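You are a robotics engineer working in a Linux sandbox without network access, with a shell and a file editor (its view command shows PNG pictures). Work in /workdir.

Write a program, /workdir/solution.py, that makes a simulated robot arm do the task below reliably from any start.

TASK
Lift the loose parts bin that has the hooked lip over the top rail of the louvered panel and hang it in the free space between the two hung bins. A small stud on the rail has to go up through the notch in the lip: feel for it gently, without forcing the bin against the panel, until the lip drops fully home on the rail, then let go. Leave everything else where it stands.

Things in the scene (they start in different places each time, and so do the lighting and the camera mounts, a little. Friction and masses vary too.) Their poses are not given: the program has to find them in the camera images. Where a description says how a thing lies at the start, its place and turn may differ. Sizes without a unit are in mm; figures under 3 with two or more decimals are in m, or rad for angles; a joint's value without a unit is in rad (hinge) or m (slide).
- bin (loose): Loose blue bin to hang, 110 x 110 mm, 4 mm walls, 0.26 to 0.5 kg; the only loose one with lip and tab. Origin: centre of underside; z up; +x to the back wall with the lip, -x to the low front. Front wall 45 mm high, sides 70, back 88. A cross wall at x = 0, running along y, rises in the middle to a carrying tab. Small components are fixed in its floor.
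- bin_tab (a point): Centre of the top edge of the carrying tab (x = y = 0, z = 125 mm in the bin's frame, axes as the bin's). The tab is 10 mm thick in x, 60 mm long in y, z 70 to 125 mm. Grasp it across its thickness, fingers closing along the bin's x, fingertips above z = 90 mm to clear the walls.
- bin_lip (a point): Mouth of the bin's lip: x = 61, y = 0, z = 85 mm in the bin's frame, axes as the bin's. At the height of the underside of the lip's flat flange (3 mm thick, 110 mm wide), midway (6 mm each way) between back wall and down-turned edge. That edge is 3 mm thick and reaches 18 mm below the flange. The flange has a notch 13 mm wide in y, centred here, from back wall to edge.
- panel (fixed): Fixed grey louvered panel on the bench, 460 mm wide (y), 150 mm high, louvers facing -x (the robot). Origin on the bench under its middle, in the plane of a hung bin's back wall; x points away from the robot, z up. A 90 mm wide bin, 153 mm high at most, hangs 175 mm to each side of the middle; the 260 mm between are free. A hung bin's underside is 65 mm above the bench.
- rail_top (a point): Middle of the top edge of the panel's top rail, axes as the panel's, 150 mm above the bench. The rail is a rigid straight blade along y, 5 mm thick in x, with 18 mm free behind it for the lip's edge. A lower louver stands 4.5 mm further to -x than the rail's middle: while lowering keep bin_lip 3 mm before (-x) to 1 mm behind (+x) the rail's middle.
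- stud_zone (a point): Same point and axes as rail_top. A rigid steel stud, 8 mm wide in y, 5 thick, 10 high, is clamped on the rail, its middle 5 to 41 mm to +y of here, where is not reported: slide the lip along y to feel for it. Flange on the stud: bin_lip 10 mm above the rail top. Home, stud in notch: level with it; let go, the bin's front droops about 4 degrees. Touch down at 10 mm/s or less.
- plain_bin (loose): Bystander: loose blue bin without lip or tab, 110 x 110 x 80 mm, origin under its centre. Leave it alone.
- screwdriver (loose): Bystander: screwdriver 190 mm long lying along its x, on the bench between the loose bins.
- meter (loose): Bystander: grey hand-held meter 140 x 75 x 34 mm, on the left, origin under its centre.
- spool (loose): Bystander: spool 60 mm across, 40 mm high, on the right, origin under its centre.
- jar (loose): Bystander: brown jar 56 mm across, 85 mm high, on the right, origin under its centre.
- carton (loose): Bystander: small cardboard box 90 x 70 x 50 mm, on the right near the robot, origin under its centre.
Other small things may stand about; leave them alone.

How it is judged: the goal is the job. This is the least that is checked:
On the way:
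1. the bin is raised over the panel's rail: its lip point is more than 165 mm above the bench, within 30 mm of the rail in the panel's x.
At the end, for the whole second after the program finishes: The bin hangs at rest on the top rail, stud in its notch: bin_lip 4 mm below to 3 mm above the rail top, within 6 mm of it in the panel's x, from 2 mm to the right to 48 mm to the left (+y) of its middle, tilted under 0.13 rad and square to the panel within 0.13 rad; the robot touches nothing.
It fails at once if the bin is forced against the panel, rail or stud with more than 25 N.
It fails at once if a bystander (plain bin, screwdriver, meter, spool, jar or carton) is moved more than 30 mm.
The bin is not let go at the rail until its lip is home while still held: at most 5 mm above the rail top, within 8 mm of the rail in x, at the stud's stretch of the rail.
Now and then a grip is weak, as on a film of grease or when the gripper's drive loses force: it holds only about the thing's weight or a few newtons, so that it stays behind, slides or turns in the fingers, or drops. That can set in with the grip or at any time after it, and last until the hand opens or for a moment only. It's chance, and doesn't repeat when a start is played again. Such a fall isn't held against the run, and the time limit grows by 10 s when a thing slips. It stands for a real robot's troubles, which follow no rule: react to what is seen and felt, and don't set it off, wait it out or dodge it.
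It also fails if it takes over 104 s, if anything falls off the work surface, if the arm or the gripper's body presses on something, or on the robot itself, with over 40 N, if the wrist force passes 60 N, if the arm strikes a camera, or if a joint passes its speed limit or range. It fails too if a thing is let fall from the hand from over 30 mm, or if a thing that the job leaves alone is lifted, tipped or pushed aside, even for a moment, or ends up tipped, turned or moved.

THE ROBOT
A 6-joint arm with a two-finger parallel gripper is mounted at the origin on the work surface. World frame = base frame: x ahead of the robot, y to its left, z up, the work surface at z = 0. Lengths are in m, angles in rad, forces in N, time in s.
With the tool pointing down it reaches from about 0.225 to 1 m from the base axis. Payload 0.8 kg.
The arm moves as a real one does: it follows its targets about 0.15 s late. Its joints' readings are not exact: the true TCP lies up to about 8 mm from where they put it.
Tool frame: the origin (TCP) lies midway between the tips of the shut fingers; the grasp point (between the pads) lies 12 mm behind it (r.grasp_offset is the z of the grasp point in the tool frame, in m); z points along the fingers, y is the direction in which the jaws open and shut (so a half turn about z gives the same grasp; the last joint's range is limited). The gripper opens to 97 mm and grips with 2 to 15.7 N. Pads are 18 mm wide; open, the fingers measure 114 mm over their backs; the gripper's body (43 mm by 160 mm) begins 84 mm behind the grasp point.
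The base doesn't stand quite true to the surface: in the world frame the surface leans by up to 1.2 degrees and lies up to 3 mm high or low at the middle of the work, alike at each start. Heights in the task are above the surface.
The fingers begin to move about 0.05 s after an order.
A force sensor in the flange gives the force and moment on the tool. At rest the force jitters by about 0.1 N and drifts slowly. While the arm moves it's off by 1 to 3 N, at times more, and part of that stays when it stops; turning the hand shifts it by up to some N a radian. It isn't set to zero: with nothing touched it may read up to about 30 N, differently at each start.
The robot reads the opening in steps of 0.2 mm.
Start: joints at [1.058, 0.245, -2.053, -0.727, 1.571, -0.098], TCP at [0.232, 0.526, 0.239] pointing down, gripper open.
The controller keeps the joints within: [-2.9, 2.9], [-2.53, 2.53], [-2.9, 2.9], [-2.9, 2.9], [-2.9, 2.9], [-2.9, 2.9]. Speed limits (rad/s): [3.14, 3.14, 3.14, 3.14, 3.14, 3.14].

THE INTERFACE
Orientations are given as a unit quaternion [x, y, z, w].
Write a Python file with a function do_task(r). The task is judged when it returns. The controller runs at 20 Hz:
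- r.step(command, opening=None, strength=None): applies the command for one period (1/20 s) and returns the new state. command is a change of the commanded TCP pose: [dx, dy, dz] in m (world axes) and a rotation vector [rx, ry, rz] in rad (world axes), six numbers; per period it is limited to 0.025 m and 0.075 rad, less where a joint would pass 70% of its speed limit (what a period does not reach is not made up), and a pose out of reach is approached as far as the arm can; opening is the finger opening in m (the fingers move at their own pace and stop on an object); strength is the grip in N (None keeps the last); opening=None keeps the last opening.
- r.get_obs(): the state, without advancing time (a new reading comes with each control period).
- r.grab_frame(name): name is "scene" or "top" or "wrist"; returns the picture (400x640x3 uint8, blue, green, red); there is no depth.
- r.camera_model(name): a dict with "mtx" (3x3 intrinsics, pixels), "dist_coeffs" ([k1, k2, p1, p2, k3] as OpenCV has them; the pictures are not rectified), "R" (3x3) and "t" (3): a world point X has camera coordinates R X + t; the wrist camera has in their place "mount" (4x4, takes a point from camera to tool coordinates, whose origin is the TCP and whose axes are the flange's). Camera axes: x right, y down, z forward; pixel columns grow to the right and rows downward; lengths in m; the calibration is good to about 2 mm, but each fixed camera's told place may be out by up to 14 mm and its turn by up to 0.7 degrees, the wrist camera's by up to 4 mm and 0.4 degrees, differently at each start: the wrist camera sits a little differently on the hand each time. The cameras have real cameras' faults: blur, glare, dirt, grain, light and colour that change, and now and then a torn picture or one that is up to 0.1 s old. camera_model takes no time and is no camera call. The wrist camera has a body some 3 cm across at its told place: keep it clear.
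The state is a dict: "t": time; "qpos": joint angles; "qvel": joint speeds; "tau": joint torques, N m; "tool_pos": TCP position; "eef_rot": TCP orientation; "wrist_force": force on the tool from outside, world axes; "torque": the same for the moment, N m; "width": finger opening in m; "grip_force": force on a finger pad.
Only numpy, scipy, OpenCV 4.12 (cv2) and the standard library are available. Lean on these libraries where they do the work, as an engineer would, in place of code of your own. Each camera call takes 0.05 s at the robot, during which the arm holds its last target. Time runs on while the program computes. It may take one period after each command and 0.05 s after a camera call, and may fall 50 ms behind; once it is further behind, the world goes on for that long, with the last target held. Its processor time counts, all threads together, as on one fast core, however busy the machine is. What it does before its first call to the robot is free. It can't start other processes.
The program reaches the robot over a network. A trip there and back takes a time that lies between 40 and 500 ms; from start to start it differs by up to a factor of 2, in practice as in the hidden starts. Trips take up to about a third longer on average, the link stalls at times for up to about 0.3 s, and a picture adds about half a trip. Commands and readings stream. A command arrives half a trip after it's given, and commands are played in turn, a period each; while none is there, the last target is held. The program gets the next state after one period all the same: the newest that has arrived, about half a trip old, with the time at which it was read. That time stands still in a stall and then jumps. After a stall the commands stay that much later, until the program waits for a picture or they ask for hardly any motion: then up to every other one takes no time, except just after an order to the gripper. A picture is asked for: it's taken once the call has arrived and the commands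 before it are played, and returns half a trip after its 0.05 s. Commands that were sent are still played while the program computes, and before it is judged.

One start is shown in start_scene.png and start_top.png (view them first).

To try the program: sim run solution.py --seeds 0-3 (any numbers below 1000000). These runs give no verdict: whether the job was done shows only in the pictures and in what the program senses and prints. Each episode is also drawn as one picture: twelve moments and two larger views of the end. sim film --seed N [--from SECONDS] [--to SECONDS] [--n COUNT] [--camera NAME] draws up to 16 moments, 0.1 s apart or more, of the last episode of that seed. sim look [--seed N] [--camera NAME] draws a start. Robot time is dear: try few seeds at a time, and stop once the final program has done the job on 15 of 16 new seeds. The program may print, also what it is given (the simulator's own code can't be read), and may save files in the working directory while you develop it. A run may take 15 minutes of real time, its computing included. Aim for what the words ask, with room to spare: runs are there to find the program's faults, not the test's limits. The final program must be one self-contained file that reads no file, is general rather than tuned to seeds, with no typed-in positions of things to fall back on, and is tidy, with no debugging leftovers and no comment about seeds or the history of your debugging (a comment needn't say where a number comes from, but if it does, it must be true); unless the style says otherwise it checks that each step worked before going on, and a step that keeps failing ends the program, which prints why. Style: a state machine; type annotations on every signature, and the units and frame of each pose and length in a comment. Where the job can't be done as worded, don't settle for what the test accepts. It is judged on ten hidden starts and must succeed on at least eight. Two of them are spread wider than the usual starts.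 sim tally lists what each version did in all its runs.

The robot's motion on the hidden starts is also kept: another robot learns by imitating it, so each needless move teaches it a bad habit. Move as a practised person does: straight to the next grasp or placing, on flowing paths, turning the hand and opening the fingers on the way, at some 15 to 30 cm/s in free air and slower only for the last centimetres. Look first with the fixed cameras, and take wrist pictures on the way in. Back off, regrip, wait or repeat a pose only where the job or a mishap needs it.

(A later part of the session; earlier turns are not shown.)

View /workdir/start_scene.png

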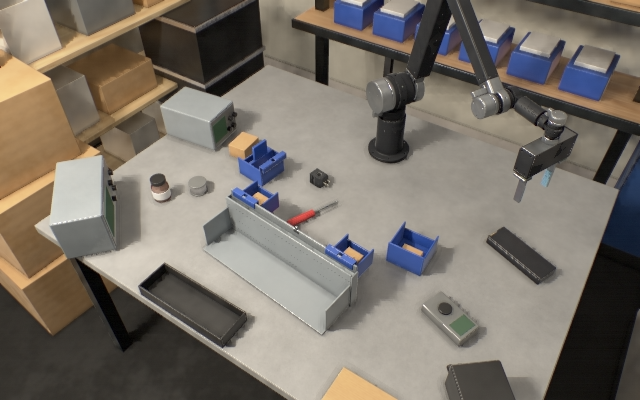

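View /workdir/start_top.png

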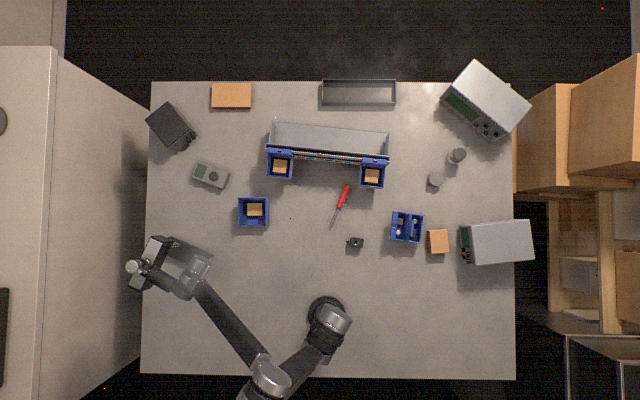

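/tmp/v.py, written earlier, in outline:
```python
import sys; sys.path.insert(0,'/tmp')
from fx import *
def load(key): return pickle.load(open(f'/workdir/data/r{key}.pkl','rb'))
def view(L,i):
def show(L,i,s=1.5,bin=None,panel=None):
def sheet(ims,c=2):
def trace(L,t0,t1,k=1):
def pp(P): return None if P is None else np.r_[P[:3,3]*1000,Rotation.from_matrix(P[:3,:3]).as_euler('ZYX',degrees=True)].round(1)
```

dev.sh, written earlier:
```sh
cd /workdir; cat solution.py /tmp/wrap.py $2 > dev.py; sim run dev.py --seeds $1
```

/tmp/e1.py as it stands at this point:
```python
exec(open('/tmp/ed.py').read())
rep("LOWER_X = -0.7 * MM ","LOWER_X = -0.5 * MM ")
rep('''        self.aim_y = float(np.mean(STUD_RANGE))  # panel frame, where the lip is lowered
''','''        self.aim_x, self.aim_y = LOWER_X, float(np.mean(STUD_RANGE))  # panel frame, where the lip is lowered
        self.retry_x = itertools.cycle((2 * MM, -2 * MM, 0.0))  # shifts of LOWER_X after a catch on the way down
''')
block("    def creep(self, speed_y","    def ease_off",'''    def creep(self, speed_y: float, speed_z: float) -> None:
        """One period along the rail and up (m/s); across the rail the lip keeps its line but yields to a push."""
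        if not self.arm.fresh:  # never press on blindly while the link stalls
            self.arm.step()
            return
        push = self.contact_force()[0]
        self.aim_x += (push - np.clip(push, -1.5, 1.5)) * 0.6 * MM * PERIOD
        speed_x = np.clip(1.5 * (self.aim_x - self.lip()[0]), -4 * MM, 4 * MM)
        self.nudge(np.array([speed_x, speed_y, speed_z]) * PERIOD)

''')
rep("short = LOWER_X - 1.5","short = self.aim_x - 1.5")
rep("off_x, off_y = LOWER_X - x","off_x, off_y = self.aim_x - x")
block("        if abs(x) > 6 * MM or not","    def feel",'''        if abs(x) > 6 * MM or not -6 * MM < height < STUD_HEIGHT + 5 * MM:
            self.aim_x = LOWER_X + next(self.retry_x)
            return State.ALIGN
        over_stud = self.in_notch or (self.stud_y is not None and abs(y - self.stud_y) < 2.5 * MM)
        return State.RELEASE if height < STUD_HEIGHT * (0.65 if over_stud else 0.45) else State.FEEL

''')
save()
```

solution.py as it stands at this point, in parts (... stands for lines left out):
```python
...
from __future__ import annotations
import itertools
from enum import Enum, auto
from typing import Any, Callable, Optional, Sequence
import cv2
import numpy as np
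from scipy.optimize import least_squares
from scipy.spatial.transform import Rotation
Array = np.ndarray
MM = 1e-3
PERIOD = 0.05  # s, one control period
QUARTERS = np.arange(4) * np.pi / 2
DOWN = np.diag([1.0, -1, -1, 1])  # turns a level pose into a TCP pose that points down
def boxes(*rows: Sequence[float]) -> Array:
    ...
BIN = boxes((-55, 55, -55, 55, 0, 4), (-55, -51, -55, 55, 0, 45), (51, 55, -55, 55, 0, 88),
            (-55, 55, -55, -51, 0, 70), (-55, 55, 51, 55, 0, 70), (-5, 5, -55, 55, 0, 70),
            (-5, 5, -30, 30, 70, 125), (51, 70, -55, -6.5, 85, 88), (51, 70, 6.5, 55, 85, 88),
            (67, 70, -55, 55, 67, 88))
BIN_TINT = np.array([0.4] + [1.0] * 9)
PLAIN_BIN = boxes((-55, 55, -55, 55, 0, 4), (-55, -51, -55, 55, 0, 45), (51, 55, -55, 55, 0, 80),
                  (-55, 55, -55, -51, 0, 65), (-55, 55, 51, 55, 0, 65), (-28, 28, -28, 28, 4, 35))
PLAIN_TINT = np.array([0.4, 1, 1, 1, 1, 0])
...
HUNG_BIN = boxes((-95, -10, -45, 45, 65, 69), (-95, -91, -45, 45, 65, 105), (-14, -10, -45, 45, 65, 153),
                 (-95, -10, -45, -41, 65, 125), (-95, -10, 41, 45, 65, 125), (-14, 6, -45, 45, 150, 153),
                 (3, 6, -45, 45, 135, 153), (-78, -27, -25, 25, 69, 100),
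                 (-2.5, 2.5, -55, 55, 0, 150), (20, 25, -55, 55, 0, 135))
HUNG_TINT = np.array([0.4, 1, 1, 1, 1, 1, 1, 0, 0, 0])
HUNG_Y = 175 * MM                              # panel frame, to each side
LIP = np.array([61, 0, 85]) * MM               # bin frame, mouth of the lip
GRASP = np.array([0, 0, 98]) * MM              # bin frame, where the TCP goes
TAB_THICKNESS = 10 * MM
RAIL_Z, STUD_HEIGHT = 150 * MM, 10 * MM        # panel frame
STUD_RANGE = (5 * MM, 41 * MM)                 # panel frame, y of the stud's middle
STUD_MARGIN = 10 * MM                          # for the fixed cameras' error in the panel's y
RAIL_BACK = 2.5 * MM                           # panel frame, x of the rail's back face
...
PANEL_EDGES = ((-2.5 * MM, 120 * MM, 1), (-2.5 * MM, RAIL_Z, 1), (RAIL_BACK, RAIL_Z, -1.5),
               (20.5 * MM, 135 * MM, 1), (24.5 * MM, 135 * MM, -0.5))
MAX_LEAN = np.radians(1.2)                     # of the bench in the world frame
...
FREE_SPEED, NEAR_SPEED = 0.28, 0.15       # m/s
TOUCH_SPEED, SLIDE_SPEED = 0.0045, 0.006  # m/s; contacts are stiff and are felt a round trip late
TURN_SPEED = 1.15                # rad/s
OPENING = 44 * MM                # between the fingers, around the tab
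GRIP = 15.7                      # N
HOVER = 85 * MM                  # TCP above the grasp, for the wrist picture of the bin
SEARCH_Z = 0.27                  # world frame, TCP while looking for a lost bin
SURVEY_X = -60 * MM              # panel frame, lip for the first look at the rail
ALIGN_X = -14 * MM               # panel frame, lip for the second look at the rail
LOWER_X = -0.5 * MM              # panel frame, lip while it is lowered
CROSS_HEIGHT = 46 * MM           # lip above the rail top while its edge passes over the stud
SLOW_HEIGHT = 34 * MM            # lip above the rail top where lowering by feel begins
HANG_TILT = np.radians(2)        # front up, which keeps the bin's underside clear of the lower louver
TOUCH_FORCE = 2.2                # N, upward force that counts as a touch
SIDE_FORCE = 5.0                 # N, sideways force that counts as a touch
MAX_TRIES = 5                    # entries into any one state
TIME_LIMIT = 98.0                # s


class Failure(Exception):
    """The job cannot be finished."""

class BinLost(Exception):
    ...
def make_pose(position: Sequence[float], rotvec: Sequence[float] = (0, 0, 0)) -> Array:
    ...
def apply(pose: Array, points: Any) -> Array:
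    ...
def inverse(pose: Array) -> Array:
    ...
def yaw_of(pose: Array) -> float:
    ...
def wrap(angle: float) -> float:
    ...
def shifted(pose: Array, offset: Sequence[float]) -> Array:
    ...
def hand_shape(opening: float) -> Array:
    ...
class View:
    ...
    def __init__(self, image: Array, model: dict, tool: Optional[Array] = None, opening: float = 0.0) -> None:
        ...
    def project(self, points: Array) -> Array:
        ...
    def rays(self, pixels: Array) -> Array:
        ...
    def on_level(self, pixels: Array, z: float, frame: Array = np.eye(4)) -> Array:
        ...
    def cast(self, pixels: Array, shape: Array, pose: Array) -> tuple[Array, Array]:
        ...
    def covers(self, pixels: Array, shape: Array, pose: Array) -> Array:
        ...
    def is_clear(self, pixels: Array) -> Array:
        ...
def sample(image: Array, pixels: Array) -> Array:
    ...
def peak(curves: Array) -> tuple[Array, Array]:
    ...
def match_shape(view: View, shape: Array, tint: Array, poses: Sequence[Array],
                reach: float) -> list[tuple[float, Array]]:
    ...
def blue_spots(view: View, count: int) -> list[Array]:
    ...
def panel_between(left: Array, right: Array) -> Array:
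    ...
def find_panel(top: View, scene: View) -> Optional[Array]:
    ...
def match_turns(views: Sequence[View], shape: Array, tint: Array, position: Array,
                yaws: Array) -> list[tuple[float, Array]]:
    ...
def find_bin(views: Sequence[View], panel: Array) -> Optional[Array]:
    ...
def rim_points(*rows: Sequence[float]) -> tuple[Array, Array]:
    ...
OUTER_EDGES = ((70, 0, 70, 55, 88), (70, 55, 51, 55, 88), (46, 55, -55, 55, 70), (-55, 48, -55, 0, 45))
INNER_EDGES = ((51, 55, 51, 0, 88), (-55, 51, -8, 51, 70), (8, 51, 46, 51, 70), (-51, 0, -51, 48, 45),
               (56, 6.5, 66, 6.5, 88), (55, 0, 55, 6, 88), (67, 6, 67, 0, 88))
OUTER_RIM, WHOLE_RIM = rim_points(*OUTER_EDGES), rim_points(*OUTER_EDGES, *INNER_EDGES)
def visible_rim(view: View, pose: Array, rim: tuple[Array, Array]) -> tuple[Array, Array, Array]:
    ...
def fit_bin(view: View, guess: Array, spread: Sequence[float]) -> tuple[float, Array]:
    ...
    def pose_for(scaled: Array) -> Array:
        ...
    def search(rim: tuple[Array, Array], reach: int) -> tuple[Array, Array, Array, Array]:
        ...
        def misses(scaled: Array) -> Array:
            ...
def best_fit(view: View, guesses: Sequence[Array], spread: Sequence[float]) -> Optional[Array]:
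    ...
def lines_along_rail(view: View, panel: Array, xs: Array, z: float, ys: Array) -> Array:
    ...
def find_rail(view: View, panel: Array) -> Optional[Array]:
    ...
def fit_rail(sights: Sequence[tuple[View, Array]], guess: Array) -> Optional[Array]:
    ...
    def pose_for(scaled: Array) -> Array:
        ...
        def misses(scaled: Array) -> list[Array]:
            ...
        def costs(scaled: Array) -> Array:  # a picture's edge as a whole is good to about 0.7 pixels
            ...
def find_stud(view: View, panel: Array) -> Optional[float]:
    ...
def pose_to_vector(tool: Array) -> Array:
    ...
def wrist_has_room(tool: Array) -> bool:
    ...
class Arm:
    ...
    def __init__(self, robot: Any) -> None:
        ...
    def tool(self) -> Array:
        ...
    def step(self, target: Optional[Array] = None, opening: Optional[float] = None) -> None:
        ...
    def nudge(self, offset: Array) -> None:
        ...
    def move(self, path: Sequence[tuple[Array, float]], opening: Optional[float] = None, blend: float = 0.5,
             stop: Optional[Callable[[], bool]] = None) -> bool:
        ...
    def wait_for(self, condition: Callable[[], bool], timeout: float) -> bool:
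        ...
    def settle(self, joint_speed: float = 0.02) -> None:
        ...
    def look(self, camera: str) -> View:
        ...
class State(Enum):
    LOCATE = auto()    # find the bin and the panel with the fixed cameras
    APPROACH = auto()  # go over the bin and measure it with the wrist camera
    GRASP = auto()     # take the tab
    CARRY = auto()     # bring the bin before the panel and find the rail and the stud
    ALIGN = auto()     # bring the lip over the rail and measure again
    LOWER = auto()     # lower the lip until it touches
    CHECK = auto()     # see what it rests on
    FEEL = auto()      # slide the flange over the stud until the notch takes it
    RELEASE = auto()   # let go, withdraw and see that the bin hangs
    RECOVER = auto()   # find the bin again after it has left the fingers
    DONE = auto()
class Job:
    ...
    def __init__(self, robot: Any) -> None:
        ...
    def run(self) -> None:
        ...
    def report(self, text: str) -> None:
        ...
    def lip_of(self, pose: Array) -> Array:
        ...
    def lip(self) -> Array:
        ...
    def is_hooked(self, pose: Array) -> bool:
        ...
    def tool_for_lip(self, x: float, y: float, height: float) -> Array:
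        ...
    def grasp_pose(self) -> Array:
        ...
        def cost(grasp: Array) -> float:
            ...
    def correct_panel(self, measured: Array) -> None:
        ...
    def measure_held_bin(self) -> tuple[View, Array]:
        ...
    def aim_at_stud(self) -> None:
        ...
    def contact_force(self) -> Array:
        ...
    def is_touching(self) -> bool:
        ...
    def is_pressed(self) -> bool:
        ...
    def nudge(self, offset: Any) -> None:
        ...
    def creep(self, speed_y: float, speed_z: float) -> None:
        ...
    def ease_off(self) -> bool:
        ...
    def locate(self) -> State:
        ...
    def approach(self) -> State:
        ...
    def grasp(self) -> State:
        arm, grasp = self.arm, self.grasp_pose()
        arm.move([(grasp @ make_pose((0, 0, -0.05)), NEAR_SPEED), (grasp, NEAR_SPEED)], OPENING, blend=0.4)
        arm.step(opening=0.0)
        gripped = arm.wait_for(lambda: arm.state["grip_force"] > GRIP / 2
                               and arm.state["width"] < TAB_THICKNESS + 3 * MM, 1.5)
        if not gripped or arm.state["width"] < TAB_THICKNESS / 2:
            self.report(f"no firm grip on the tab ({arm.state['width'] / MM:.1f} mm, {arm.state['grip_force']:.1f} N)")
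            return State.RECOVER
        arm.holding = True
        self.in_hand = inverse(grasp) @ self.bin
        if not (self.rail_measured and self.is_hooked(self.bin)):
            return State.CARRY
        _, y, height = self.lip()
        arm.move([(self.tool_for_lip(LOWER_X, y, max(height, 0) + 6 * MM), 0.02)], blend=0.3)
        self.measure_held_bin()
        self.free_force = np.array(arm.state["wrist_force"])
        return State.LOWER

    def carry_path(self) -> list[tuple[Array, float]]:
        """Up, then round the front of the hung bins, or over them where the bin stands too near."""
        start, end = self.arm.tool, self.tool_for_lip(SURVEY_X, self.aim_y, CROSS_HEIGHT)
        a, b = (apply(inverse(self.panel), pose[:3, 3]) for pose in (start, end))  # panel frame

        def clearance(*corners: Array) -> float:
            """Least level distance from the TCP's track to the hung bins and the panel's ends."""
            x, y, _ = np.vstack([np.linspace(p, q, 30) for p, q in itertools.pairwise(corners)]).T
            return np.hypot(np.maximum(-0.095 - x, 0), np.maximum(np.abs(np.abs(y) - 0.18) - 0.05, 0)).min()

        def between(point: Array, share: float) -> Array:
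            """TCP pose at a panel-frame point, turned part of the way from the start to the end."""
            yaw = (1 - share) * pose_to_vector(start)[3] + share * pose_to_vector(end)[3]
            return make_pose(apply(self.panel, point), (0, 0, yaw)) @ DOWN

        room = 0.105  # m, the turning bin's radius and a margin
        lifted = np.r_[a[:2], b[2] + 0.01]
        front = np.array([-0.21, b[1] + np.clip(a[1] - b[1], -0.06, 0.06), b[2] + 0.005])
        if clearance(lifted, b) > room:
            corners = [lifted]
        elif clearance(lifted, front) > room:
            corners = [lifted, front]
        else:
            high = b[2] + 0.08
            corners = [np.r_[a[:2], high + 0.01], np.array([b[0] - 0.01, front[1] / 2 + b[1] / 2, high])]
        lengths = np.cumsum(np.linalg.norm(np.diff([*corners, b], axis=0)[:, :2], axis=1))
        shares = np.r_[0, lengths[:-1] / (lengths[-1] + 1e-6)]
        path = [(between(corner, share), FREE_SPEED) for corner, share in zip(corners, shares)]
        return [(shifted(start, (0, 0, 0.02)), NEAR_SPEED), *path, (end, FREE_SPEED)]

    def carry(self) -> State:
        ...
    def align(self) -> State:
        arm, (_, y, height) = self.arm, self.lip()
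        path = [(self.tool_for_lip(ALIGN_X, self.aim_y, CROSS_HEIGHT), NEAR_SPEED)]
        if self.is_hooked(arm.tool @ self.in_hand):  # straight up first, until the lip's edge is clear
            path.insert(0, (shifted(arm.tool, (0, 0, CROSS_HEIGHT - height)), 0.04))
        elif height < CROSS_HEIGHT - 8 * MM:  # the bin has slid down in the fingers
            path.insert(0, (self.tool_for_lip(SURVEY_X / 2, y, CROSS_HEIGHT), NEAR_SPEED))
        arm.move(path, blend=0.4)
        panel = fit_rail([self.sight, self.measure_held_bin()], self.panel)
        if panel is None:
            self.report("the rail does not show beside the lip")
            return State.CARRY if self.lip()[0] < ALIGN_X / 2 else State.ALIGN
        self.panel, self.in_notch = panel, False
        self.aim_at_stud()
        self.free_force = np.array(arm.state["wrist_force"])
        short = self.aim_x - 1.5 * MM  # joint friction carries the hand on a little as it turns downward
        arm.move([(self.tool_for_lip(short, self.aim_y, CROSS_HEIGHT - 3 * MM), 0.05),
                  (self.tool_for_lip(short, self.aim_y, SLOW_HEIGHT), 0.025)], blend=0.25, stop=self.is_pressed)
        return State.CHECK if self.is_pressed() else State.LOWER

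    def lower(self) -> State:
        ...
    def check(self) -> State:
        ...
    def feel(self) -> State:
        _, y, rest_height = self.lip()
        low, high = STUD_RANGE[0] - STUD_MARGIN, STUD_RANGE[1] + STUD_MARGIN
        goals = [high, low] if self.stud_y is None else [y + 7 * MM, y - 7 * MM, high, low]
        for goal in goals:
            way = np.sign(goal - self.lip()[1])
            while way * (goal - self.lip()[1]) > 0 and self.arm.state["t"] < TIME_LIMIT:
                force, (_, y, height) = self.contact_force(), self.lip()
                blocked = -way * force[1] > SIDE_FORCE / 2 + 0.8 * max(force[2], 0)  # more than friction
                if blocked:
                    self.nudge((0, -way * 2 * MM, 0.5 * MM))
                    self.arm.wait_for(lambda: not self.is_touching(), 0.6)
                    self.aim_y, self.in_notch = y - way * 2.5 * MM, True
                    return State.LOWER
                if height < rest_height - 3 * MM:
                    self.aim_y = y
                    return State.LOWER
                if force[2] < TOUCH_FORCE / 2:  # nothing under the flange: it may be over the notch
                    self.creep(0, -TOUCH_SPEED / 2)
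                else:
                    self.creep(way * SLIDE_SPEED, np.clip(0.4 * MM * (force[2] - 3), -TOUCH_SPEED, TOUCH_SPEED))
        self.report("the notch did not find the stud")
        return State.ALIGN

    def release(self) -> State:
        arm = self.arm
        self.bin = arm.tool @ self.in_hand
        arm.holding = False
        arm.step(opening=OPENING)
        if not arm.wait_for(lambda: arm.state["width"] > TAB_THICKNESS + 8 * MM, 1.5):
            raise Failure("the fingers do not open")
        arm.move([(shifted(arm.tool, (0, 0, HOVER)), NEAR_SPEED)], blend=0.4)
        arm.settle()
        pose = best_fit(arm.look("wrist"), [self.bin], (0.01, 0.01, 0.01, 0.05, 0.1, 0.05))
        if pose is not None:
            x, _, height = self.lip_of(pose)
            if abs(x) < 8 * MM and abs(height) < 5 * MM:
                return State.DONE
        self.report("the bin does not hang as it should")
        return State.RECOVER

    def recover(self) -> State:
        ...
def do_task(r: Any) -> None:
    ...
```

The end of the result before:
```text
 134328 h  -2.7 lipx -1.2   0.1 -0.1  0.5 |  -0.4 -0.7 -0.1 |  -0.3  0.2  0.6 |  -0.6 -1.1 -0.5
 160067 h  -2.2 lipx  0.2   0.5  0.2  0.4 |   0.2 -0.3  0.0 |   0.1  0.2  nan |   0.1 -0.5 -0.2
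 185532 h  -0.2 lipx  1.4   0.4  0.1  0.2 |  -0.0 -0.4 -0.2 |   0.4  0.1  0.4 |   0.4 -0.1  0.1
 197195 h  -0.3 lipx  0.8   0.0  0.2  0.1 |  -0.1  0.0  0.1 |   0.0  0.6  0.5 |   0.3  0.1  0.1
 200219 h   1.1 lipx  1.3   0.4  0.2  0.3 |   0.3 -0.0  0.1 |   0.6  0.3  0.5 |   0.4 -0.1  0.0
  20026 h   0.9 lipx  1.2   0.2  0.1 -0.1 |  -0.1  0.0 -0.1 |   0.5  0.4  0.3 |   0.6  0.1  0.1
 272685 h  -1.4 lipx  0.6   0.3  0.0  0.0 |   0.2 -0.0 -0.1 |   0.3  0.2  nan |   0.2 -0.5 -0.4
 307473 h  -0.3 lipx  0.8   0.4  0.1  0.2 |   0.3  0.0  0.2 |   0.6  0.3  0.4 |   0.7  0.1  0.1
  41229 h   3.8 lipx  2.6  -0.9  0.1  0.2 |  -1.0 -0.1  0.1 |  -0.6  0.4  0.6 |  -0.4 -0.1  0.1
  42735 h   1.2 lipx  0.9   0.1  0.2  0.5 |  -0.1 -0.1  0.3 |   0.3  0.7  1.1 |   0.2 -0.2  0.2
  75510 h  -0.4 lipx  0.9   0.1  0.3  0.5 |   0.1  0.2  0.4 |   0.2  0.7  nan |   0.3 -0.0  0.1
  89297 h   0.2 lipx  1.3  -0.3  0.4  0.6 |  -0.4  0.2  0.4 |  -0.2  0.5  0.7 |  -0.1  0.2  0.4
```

```bash
cd /workdir; cat > /tmp/e1.py <<'E'
exec(open('/tmp/ed.py').read())
rep("LOWER_X = -0.5 * MM ","LOWER_X = -0.9 * MM ")
rep("MAX_TRIES = 5 ","MAX_TRIES = 6 ")
block("        if not (self.rail_measured and self.is_hooked(self.bin)):","    def carry_path",'''        if not (self.rail_measured and self.is_hooked(self.bin)):
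            return State.CARRY
        return State.CHECK if self.lip()[2] < STUD_HEIGHT * 0.65 else State.ALIGN

''')
rep('''        if self.is_hooked(arm.tool @ self.in_hand):  # straight up first, until the lip's edge is clear
            path.insert(0, (shifted(arm.tool, (0, 0, CROSS_HEIGHT - height)), 0.04))
''','''        if self.is_hooked(arm.tool @ self.in_hand) and height < CROSS_HEIGHT - 8 * MM:  # unhook first
            path[:0] = [(self.tool_for_lip(LOWER_X, y, height + 8 * MM), 0.02),
                        (self.tool_for_lip(LOWER_X, y, CROSS_HEIGHT), 0.04)]
''')
block("        room = 0.105","        lengths = np.cumsum",'''        room = 0.105  # m, the turning bin's radius and a margin
        lifted = np.r_[a[:2], b[2] + 0.01]
        front = np.array([-0.21, b[1] + np.clip(a[1] - b[1], -0.06, 0.06), b[2] + 0.005])
        if clearance(lifted, b) > room:
            corners = [lifted]
        elif clearance(lifted, front) > room:
            corners = [lifted, front]
        else:  # it ends level towards the rail, like the next move, so the joints' play is the same for both looks
            high = b[2] + 0.08
            corners = [np.r_[a[:2], high + 0.01], np.array([b[0] - 0.06, (front[1] + b[1]) / 2, high]), b - (0.05, 0, 0)]
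''')
rep('''        push = self.contact_force()[0]
        self.aim_x += (push - np.clip(push, -1.5, 1.5)) * 0.6 * MM * PERIOD
        speed_x = np.clip(1.5 * (self.aim_x - self.lip()[0]), -4 * MM, 4 * MM)
''','''        push, _, load = self.contact_force()
        give = (push - np.clip(push, -1.5, 1.5)) * 0.6 * MM  # m/s
        self.aim_x += give * PERIOD
        steer = 1.5 * (self.aim_x - self.lip()[0]) * (load < TOUCH_FORCE / 2)  # under load the arm only flexes
        speed_x = np.clip(steer + give, -4 * MM, 4 * MM)
''')
rep("self.nudge((0, -way * 2 * MM, 0.5 * MM))","self.nudge((0, -way * 4 * MM, 1 * MM))")
rep('''                    self.aim_y = y
''','''                    self.aim_y, self.in_notch = y, True
''')
rep("SIDE_FORCE / 2 + 0.8 * max(force[2], 0)","SIDE_FORCE / 2 + 0.6 * max(force[2], 0)")
rep('''        self.bin = arm.tool @ self.in_hand
        arm.holding = False
''','''        self.bin = arm.tool @ self.in_hand
        self.panel = shifted(self.panel, (0, 0, self.lip()[2]))  # the touch has shown the rail's height
        arm.holding = False
''')
rep("abs(x) < 8 * MM and abs(height) < 5 * MM","abs(x) < 10 * MM and abs(height) < 7 * MM")
save()
E
python3 /tmp/e1.py
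cat > /tmp/h3.py <<'E'
_n={}
def _hook(s,c,o,g):
    st=_L.get('state');_n[st]=_n.get(st,0)+1
    want,k={272685:('CARRY',22),41229:('LOWER',30),160067:('ALIGN',10),75510:('CARRY',30),89297:('CARRY',40),307473:('ALIGN',30)}[_L['key']]
    if st==want and _n[st]==k: o=0.016
    if st==want and _n[st]==k+6: o=0.0
    return c,o,g
E
F='LOCATE|drawn|APPRO|shares'; bash /tmp/dev.sh 4-5 /tmp/h3.py| grep -v -E "drawn|shares"; bash /tmp/dev.sh 7-8 /tmp/h3.py| grep -v -E "shares";  bash /tmp/dev.sh 1-2 /tmp/h3.py| grep -v -E "shares"
```

```text
seed 4: ran (32.01 s, 0.54 s of it while the program computed)
  peaks (forces smoothed over 0.04 s; joint_speed as a share of its limit): {'wrist_N': 4.85, 'joint_speed': 0.48}
  printed:
    key 160067
      0.0 s  LOCATE
      0.5 s  APPROACH
      3.0 s  GRASP
      4.6 s  CARRY
      7.6 s  ALIGN
      9.1 s  the bin has slipped out of the fingers
      9.1 s  RECOVER
     11.0 s  APPROACH
     12.9 s  GRASP
     14.3 s  CARRY
     17.2 s  ALIGN
     19.5 s  LOWER
     28.3 s  CHECK
     28.7 s  lip at x 0.8, y 32.8, -2.4 mm above the rail
     28.7 s  RELEASE
     30.6 s  the bin hangs on the rail
    railz [-2.1, -2.1, -5.6]
seed 5: ran (27.22 s, 0.47 s of it while the program computed)
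  peaks (forces smoothed over 0.04 s; joint_speed as a share of its limit): {'wrist_N': 5.73, 'joint_speed': 0.39}
  printed:
    key 75510
      0.0 s  LOCATE
      0.5 s  APPROACH
      3.2 s  GRASP
      4.7 s  CARRY
      6.8 s  the bin has slipped out of the fingers
      6.8 s  RECOVER
      8.6 s  APPROACH
     10.1 s  GRASP
     11.6 s  CARRY
     13.2 s  ALIGN
     15.2 s  LOWER
     23.8 s  CHECK
     24.1 s  lip at x 0.6, y 9.6, 0.3 mm above the rail
     24.1 s  RELEASE
     25.8 s  the bin hangs on the rail
    railz [-7.3, -8.2]
2 run
seed 7: ran (19.09 s, 0.73 s of it while the program computed)
  peaks (forces smoothed over 0.04 s; joint_speed as a share of its limit): {'wrist_N': 5.0, 'joint_speed': 0.5}
  printed:
    key 41229
      0.0 s  LOCATE
      0.4 s  APPROACH
      5.0 s  GRASP
      6.6 s  CARRY
     11.0 s  ALIGN
     13.5 s  LOWER
     15.2 s  CHECK
     15.6 s  lip at x 2.5, y 15.4, 6.4 mm above the rail
     15.6 s  RELEASE
     17.7 s  the bin hangs on the rail
    railz [-10.2, -8.6]
seed 8: ran (27.37 s, 0.38 s of it while the program computed)
  peaks (forces smoothed over 0.04 s; joint_speed as a share of its limit): {'wrist_N': 5.5, 'joint_speed': 0.54}
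  printed:
    key 272685
      0.0 s  LOCATE
      0.3 s  APPROACH
      3.0 s  GRASP
      4.4 s  CARRY
      6.0 s  the bin has slipped out of the fingers
      6.0 s  RECOVER
      7.9 s  APPROACH
      9.3 s  GRASP
     10.7 s  CARRY
     13.0 s  ALIGN
     15.1 s  LOWER
     24.1 s  CHECK
     24.4 s  lip at x 0.3, y 41.5, -1.3 mm above the rail
     24.4 s  RELEASE
     26.0 s  the bin hangs on the rail
    railz [-1.9, -2.4]
seed 7 drawn, picture: /workdir/pics/film_47_7.png
seed 8 drawn, picture: /workdir/pics/film_47_8.png
2 run
seed 1: ran (19.3 s, 0.28 s of it while the program computed)
  peaks (forces smoothed over 0.04 s; joint_speed as a share of its limit): {'wrist_N': 9.58, 'joint_speed': 0.3}
  printed:
    key 307473
      0.0 s  LOCATE
      0.4 s  APPROACH
      4.7 s  GRASP
      6.2 s  CARRY
      9.6 s  ALIGN
     11.6 s  LOWER
     11.7 s  CHECK
     12.0 s  lip at x 0.5, y 15.5, -10.0 mm above the rail
     12.0 s  ALIGN
     12.5 s  the bin has slipped out of the fingers
     12.5 s  RECOVER
     14.3 s  GRASP
     15.9 s  CHECK
     16.2 s  lip at x -3.9, y 15.1, 1.9 mm above the rail
     16.2 s  RELEASE
     17.9 s  the bin hangs on the rail
    railz [-4.2, -3.9]
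seed 2: stopped at 15.19 s: the force at the wrist passed 60 N (15.19 s, 0.69 s of it while the program computed)
  peaks (forces smoothed over 0.04 s; joint_speed as a share of its limit): {'wrist_N': 60.98, 'joint_speed': 0.42}
  printed:
    key 89297
      0.0 s  LOCATE
      0.5 s  APPROACH
      5.2 s  GRASP
      6.8 s  CARRY
      9.4 s  the bin has slipped out of the fingers
      9.4 s  RECOVER
     11.3 s  APPROACH
     13.0 s  GRASP
seed 1 drawn, picture: /workdir/pics/film_49_1.png
seed 2 drawn, picture: /workdir/pics/film_49_2.png
2 run
```

View /workdir/pics/film_49_2.png

```bash
cd /tmp; python3 -c "
from v import *
L=load(41229);events(L);t=L['frames'][3][3]['t'];trace(L,t-1.2,t+.4,2);trace(L,14.8,15.7,2)
L=load(307473);events(L);trace(L,11,12.6,2);trace(L,15,16.6,3)"
```

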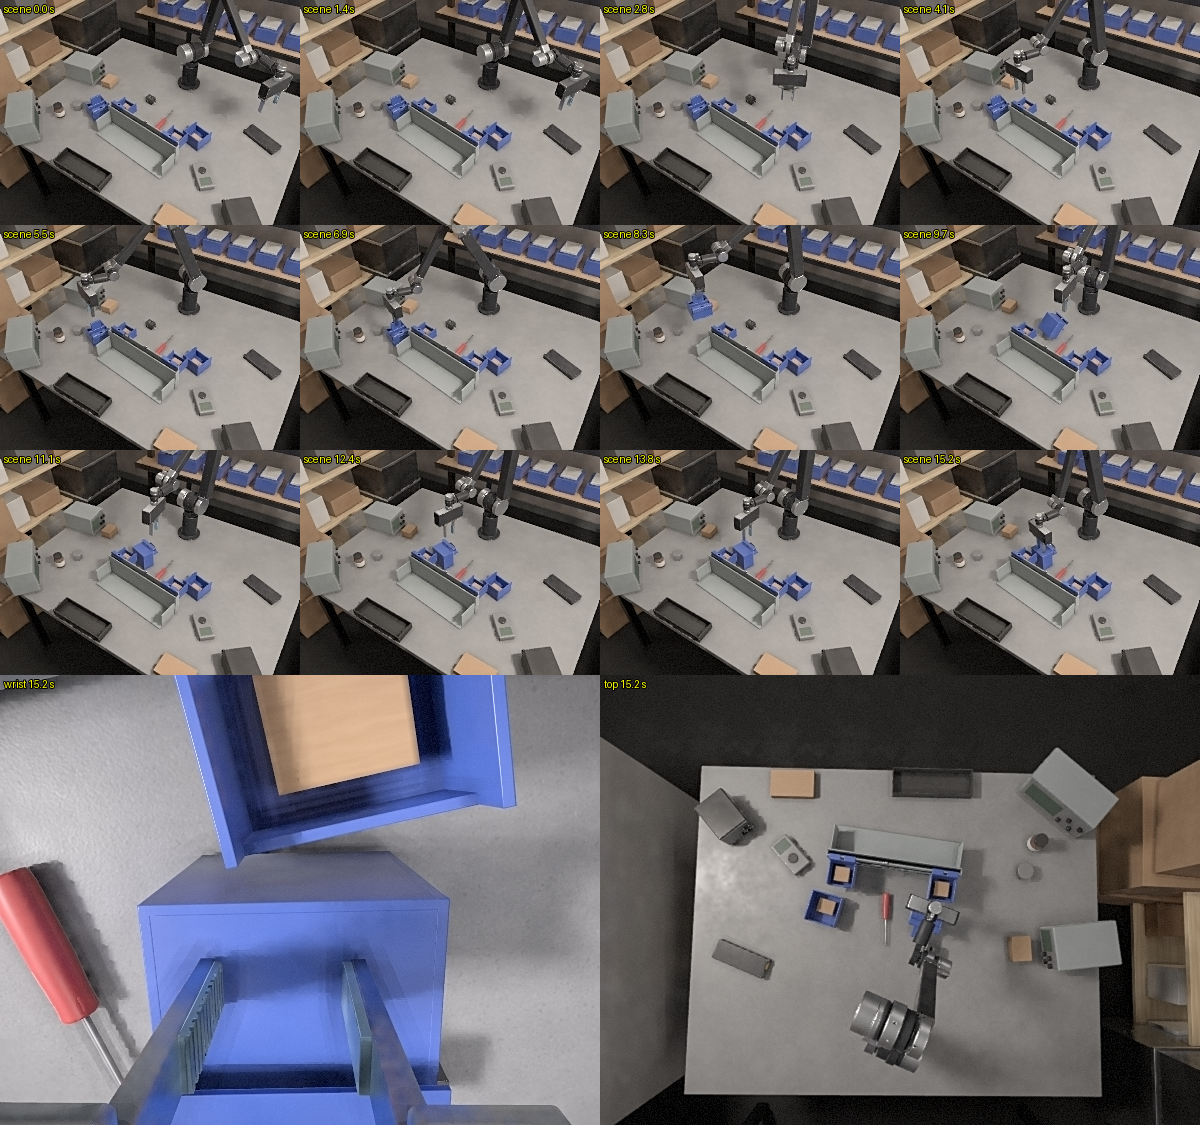

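```text
find_panel 1 [670.8 -10.7   0.   -5.    0.    0. ]
find_bin 1 [ 447.3 -372.6    0.   146.     0.     0. ]
fit_bin 2 0.99 [ 438.  -366.6  -11.4  146.3   -0.8   -0.1] tool in bin [ -7.7  -1.5 195.6 -90.2   0.  179.2]
fit_bin 3 0.94 [542.3  26.6 105.   -4.9   2.6  -0.8] tool in bin [ -1.4  -0.7  98.1 -90.    1.2 180. ]
find_rail 3 [666.1  -5.2 -10.2  -5.7   0.6   0.5]
fit_rail 3 [666.2  -5.2 -10.2  -5.4   0.6   0.5]
fit_bin 4 0.95 [591.   18.1 103.7  -5.4   2.6   0.8] tool in bin [ -1.4  -1.   98.9 -90.    0.7 180. ]
fit_rail 4 [665.2  -5.2  -8.6  -5.5   0.6   0.5]
fit_bin 5 0.79 [606.3  14.3  65.7  -5.4   2.5  -0.2] tool in bin [ -4.6  -0.7 122.8 -90.    1.3 180. ]
fit_bin 5 0.78 [603.6  16.5  53.1  -5.4   2.5   0.3] tool in bin [ -2.2  -1.4 135.4 -90.    0.8 180. ]
fit_bin 5 0.79 [606.3  14.3  65.7  -5.4   2.5  -0.3] tool in bin [ -4.6  -0.7 122.8 -90.    1.3 180. ]
fit_bin 5 0.78 [603.6  16.6  53.   -5.4   2.5   0.3] tool in bin [ -2.2  -1.3 135.5 -90.    0.7 180. ]
fit_bin 5 0.78 [603.6  16.5  53.1  -5.4   2.5   0.3] tool in bin [ -2.2  -1.4 135.5 -90.    0.8 180. ]
fit_bin 5 0.78 [603.6  16.5  53.   -5.4   2.5   0.3] tool in bin [ -2.2  -1.4 135.5 -90.    0.8 180. ]
fit_bin 6 0.99 [607.3  17.5  58.6  -5.   -3.5   1.9] tool in bin [ 13.    4.2 214.8 -90.5  -1.  173.8]
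9.86 CARRY [ 6.1  1.7 -5.8] [-124.4   15.9  115.6] [-0.1 -6.8 -2.3] [-0.1   0.06 -0.12] 9.8 15.7
9.97 CARRY [ 7.   0.3 -2.3] [-119.3   24.1   98.4] [-0.6 -9.6 -2.9] [-0.13  0.09 -0.11] 9.8 15.7
10.06 CARRY [ 5.7 -0.3 -0.4] [-113.3   28.5   80.4] [-0.2 -8.1 -3.2] [-0.14 -0.15 -0.1 ] 9.8 15.7
10.17 CARRY [ 3.1 -0.3 -0. ] [-107.1   29.9   62.6] [-2.4 -8.4 -4.3] [-0.11  0.12 -0.09] 9.8 15.7
10.26 CARRY [ 0.9 -0.1 -0. ] [-97.3  28.1  49.3] [-1.2 -7.3 -3.6] [-0.19 -0.1  -0.08] 9.8 15.7
10.34 CARRY [ 0.1 -0.  -0. ] [-81.3  24.3  46.1] [-1.9 -8.  -4.4] [-0.18 -0.07 -0.09] 9.8 15.7
10.43 CARRY [0. 0. 0.] [-70.4  21.8  45.2] [-0.8 -8.  -2.9] [-0.17 -0.08 -0.07] 9.8 15.7
10.56 CARRY [0. 0. 0.] [-66.5  20.9  45.1] [-1.7 -8.4 -2.5] [-0.2  -0.02 -0.07] 9.8 15.7
10.66 CARRY [0. 0. 0.] [-63.4  20.5  45.8] [-1.5 -8.2 -2.4] [-0.2  -0.03 -0.09] 9.8 15.7
10.76 CARRY [0. 0. 0.] [-61.7  21.4  46.4] [-2.2 -8.8 -3.1] [-0.19  0.   -0.09] 9.8 15.7
11.20 ALIGN [ 0.9 -0.2 -0. ] [-63.1  23.9  46.5] [-1.4 -8.1 -3. ] [-0.2  -0.02 -0.06] 9.8 15.7
11.32 ALIGN [ 3.6 -0.9 -0. ] [-63.1  23.9  46.5] [-1.1 -8.4 -3.2] [-0.18 -0.03 -0.08] 9.8 15.7
11.37 ALIGN [ 6.4 -1.6 -0.1] [-62.9  24.   46.5] [-1.2 -8.5 -3.4] [-0.21 -0.01 -0.08] 9.8 15.7
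11.37 ALIGN [ 6.8 -1.7 -0.1] [-62.9  24.   46.5] [-1.2 -8.5 -3.4] [-0.21 -0.01 -0.08] 9.8 15.7
11.37 ALIGN [ 4.6 -1.1 -0. ] [-62.9  24.   46.5] [-1.2 -8.5 -3.4] [-0.21 -0.01 -0.08] 9.8 15.7
14.87 LOWER [ 0.1 -0.  -0.2] [-2.2 16.2 30.6] [-1.6 -9.2 -2.8] [-0.22  0.01 -0.08] 9.8 15.7
14.95 LOWER [ 0.1 -0.  -0.2] [-2.2 16.1 30.2] [-1.1 -9.1 -3.5] [-0.21 -0.01 -0.07] 9.8 15.7
15.05 LOWER [ 0.1 -0.  -0.2] [-2.1 16.1 29.7] [-1.3 -8.8 -3.1] [-0.23  0.   -0.08] 9.8 15.7
15.16 LOWER [ 0.1 -0.  -0.2] [-2.  16.1 29.4] [-1.1 -8.4  0.4] [-0.2  -0.   -0.06] 13.5 0.0
15.22 LOWER [0. 0. 0.] [-1.5 16.2 29.8] [-1.3 -8.7  0.1] [-0.2   0.02 -0.08] 15.3 0.0
find_panel 1 [673.3  83.2   0.    7.9   0.    0. ]
find_bin 1 [ 385.5 -324.     0.    37.     0.     0. ]
fit_bin 2 1.0 [ 394.1 -338.3  -11.9   38.5   -0.9    1.5] tool in bin [  6.1  22.5 195.3 -91.5  -1.6 179.1]
fit_bin 3 0.96 [559.   72.4 110.2   7.9   2.    1. ] tool in bin [ -2.8   0.1  97.7 -90.    0.1 180. ]
find_rail 3 [681.   68.6  -4.2   8.6  -0.    1.2]
fit_rail 3 [681.2  68.7  -4.2   8.3  -0.    1.2]
fit_bin 4 0.96 [601.8  72.5 109.2   8.3   2.    1. ] tool in bin [ -2.9  -0.6  98.4 -90.    0.2 180. ]
fit_rail 4 [681.1  68.6  -3.9   8.2  -0.    1.2]
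fit_bin 5 0.52 [622.4  73.1  81.    8.2   1.7   1.7] tool in bin [ -9.3   1.4 118.5 -90.   -0.5 180. ]
fit_bin 5 0.5 [626.4  70.5  98.8   8.2   1.7   0.5] tool in bin [-12.4   1.9 100.6 -90.    0.7 180. ]
fit_bin 5 0.62 [619.9  71.1  66.5   8.2   1.7  -0.4] tool in bin [ -6.9  -1.3 133.1 -90.    1.6 180. ]
fit_bin 5 0.91 [616.7  73.4  53.2   8.2   1.7   0.9] tool in bin [ -4.5  -0.9 146.5 -90.    0.3 180. ]
fit_bin 6 0.99 [621.   73.4  59.7   8.   -3.9   0.8] tool in bin [  7.2   5.8 210.5 -89.8  -0.9 176.1]
fit_bin 7 0.96 [621.2  73.4  59.1   8.   -4.1   0.8] tool in bin [  -2.3    0.6  100.8  -90.    -0.1 -180. ]
fit_bin 8 0.97 [621.1  73.5  59.4   8.   -4.    0.9] tool in bin [  1.6   1.2 184.  -90.1  -0.2 179.7]
11.01 ALIGN [ 2.4  0.3 -0.5] [-13.7  16.8  45.8] [-4.8 -1.2 -7. ] [ 0.05  0.02 -0.08] 9.8 15.7
11.11 ALIGN [ 1.4  0.2 -0.8] [-13.   16.7  46.2] [-5.5 -1.  -7.1] [ 0.06  0.03 -0.09] 9.8 15.7
11.19 ALIGN [ 0.1  0.  -1.2] [-11.   16.4  45.9] [-5.7 -1.1 -6. ] [ 0.03  0.02 -0.07] 9.8 15.7
11.31 ALIGN [-0.   0.  -1.2] [-6.8 16.  44.8] [-5.  -0.8 -6.4] [ 0.04 -0.05 -0.07] 9.8 15.7
11.41 ALIGN [-0.   0.  -1.1] [-3.5 15.6 43.2] [-4.7 -1.3 -6.7] [ 0.03 -0.04 -0.1 ] 9.8 15.7
11.51 ALIGN [-0.   0.  -0.4] [-3.1 15.5 40.2] [-4.1 -1.9 -2.4] [ 0.03 -0.02 -0.07] 11.1 0.0
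11.59 LOWER [0.  0.1 1.3] [-0.9 15.2 40. ] [-5.6 -1.2 -2.5] [ 0.03  0.01 -0.08] 15.1 0.0
11.70 CHECK [0. 0. 0.] [-0.  15.  39.2] [-5.7 -1.7 -3. ] [ 0.04  0.01 -0.07] 15.9 0.0
12.15 ALIGN [ 0. -0.  0.] [  0.5  15.5 -10.1] [-5.  -1.5 -2.7] [ 0.01  0.02 -0.09] 16.1 0.0
12.26 ALIGN [ 0.  -0.   0.3] [ -1.1  16.6 -11.5] [-5.3 -1.  -2.2] [ 0.03  0.02 -0.09] 16.1 0.0
12.37 ALIGN [ 0.1 -0.1  0.7] [ -1.5  17.  -11.9] [-5.3 -1.6 -2.2] [ 0.03  0.02 -0.1 ] 14.9 0.0
12.47 ALIGN [ 0.2 -0.1  0.9] [ -1.7  17.2 -12.1] [-5.3 -1.3 -1.4] [ 0.04  0.01 -0.08] 4.0 0.0
12.56 RECOVER [0. 0. 0.] [ -2.2  17.3 -12.4] [-4.9 -1.4 -1.5] [ 0.03  0.02 -0.08] 0.6 0.0
15.06 GRASP [ 0.5  0.2 -7.3] [ 2.3 21.3 30.6] [-5.  -0.8 -2.4] [ 0.03  0.09 -0.07] 44.0 0.0
15.20 GRASP [ 0.3  0.1 -4. ] [ 2.  20.   7.7] [-5.8 -2.  -4.2] [ 0.03  0.05 -0.08] 44.0 0.0
15.36 GRASP [ 0.   0.  -0.3] [  3.2  19.5 -14.2] [-4.5 -2.  -2.5] [ 0.02  0.06 -0.08] 44.0 0.0
15.50 GRASP [0. 0. 0.] [  3.6  19.4 -29.7] [-4.5 -1.5 -3.6] [ 0.04  0.06 -0.08] 44.0 0.0
15.65 GRASP [0. 0. 0.] [  2.2  18.5 -38.4] [-5.8 -1.4 -3.3] [ 0.04  0.06 -0.1 ] 39.0 0.0
15.79 GRASP [0. 0. 0.] [  1.   16.2 -43.4] [-5.7 -1.  -3.1] [ 0.04  0.06 -0.08] 19.5 0.0
16.22 RELEASE [0. 0. 0.] [-3.9 15.   0. ] [-2.  -0.3 -1.9] [ 0.22 -0.47 -0.1 ] 10.1 15.8
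16.38 RELEASE [0. 0. 0.] [-3.9 15.1 -0. ] [-5.6 -1.9 -2.6] [ 0.03  0.06 -0.09] 12.5 0.0
16.52 RELEASE [-0.   0.   0.2] [-5.7 15.2 -1.7] [-5.5 -1.3 -2.8] [ 0.03  0.06 -0.1 ] 32.0 0.0
```

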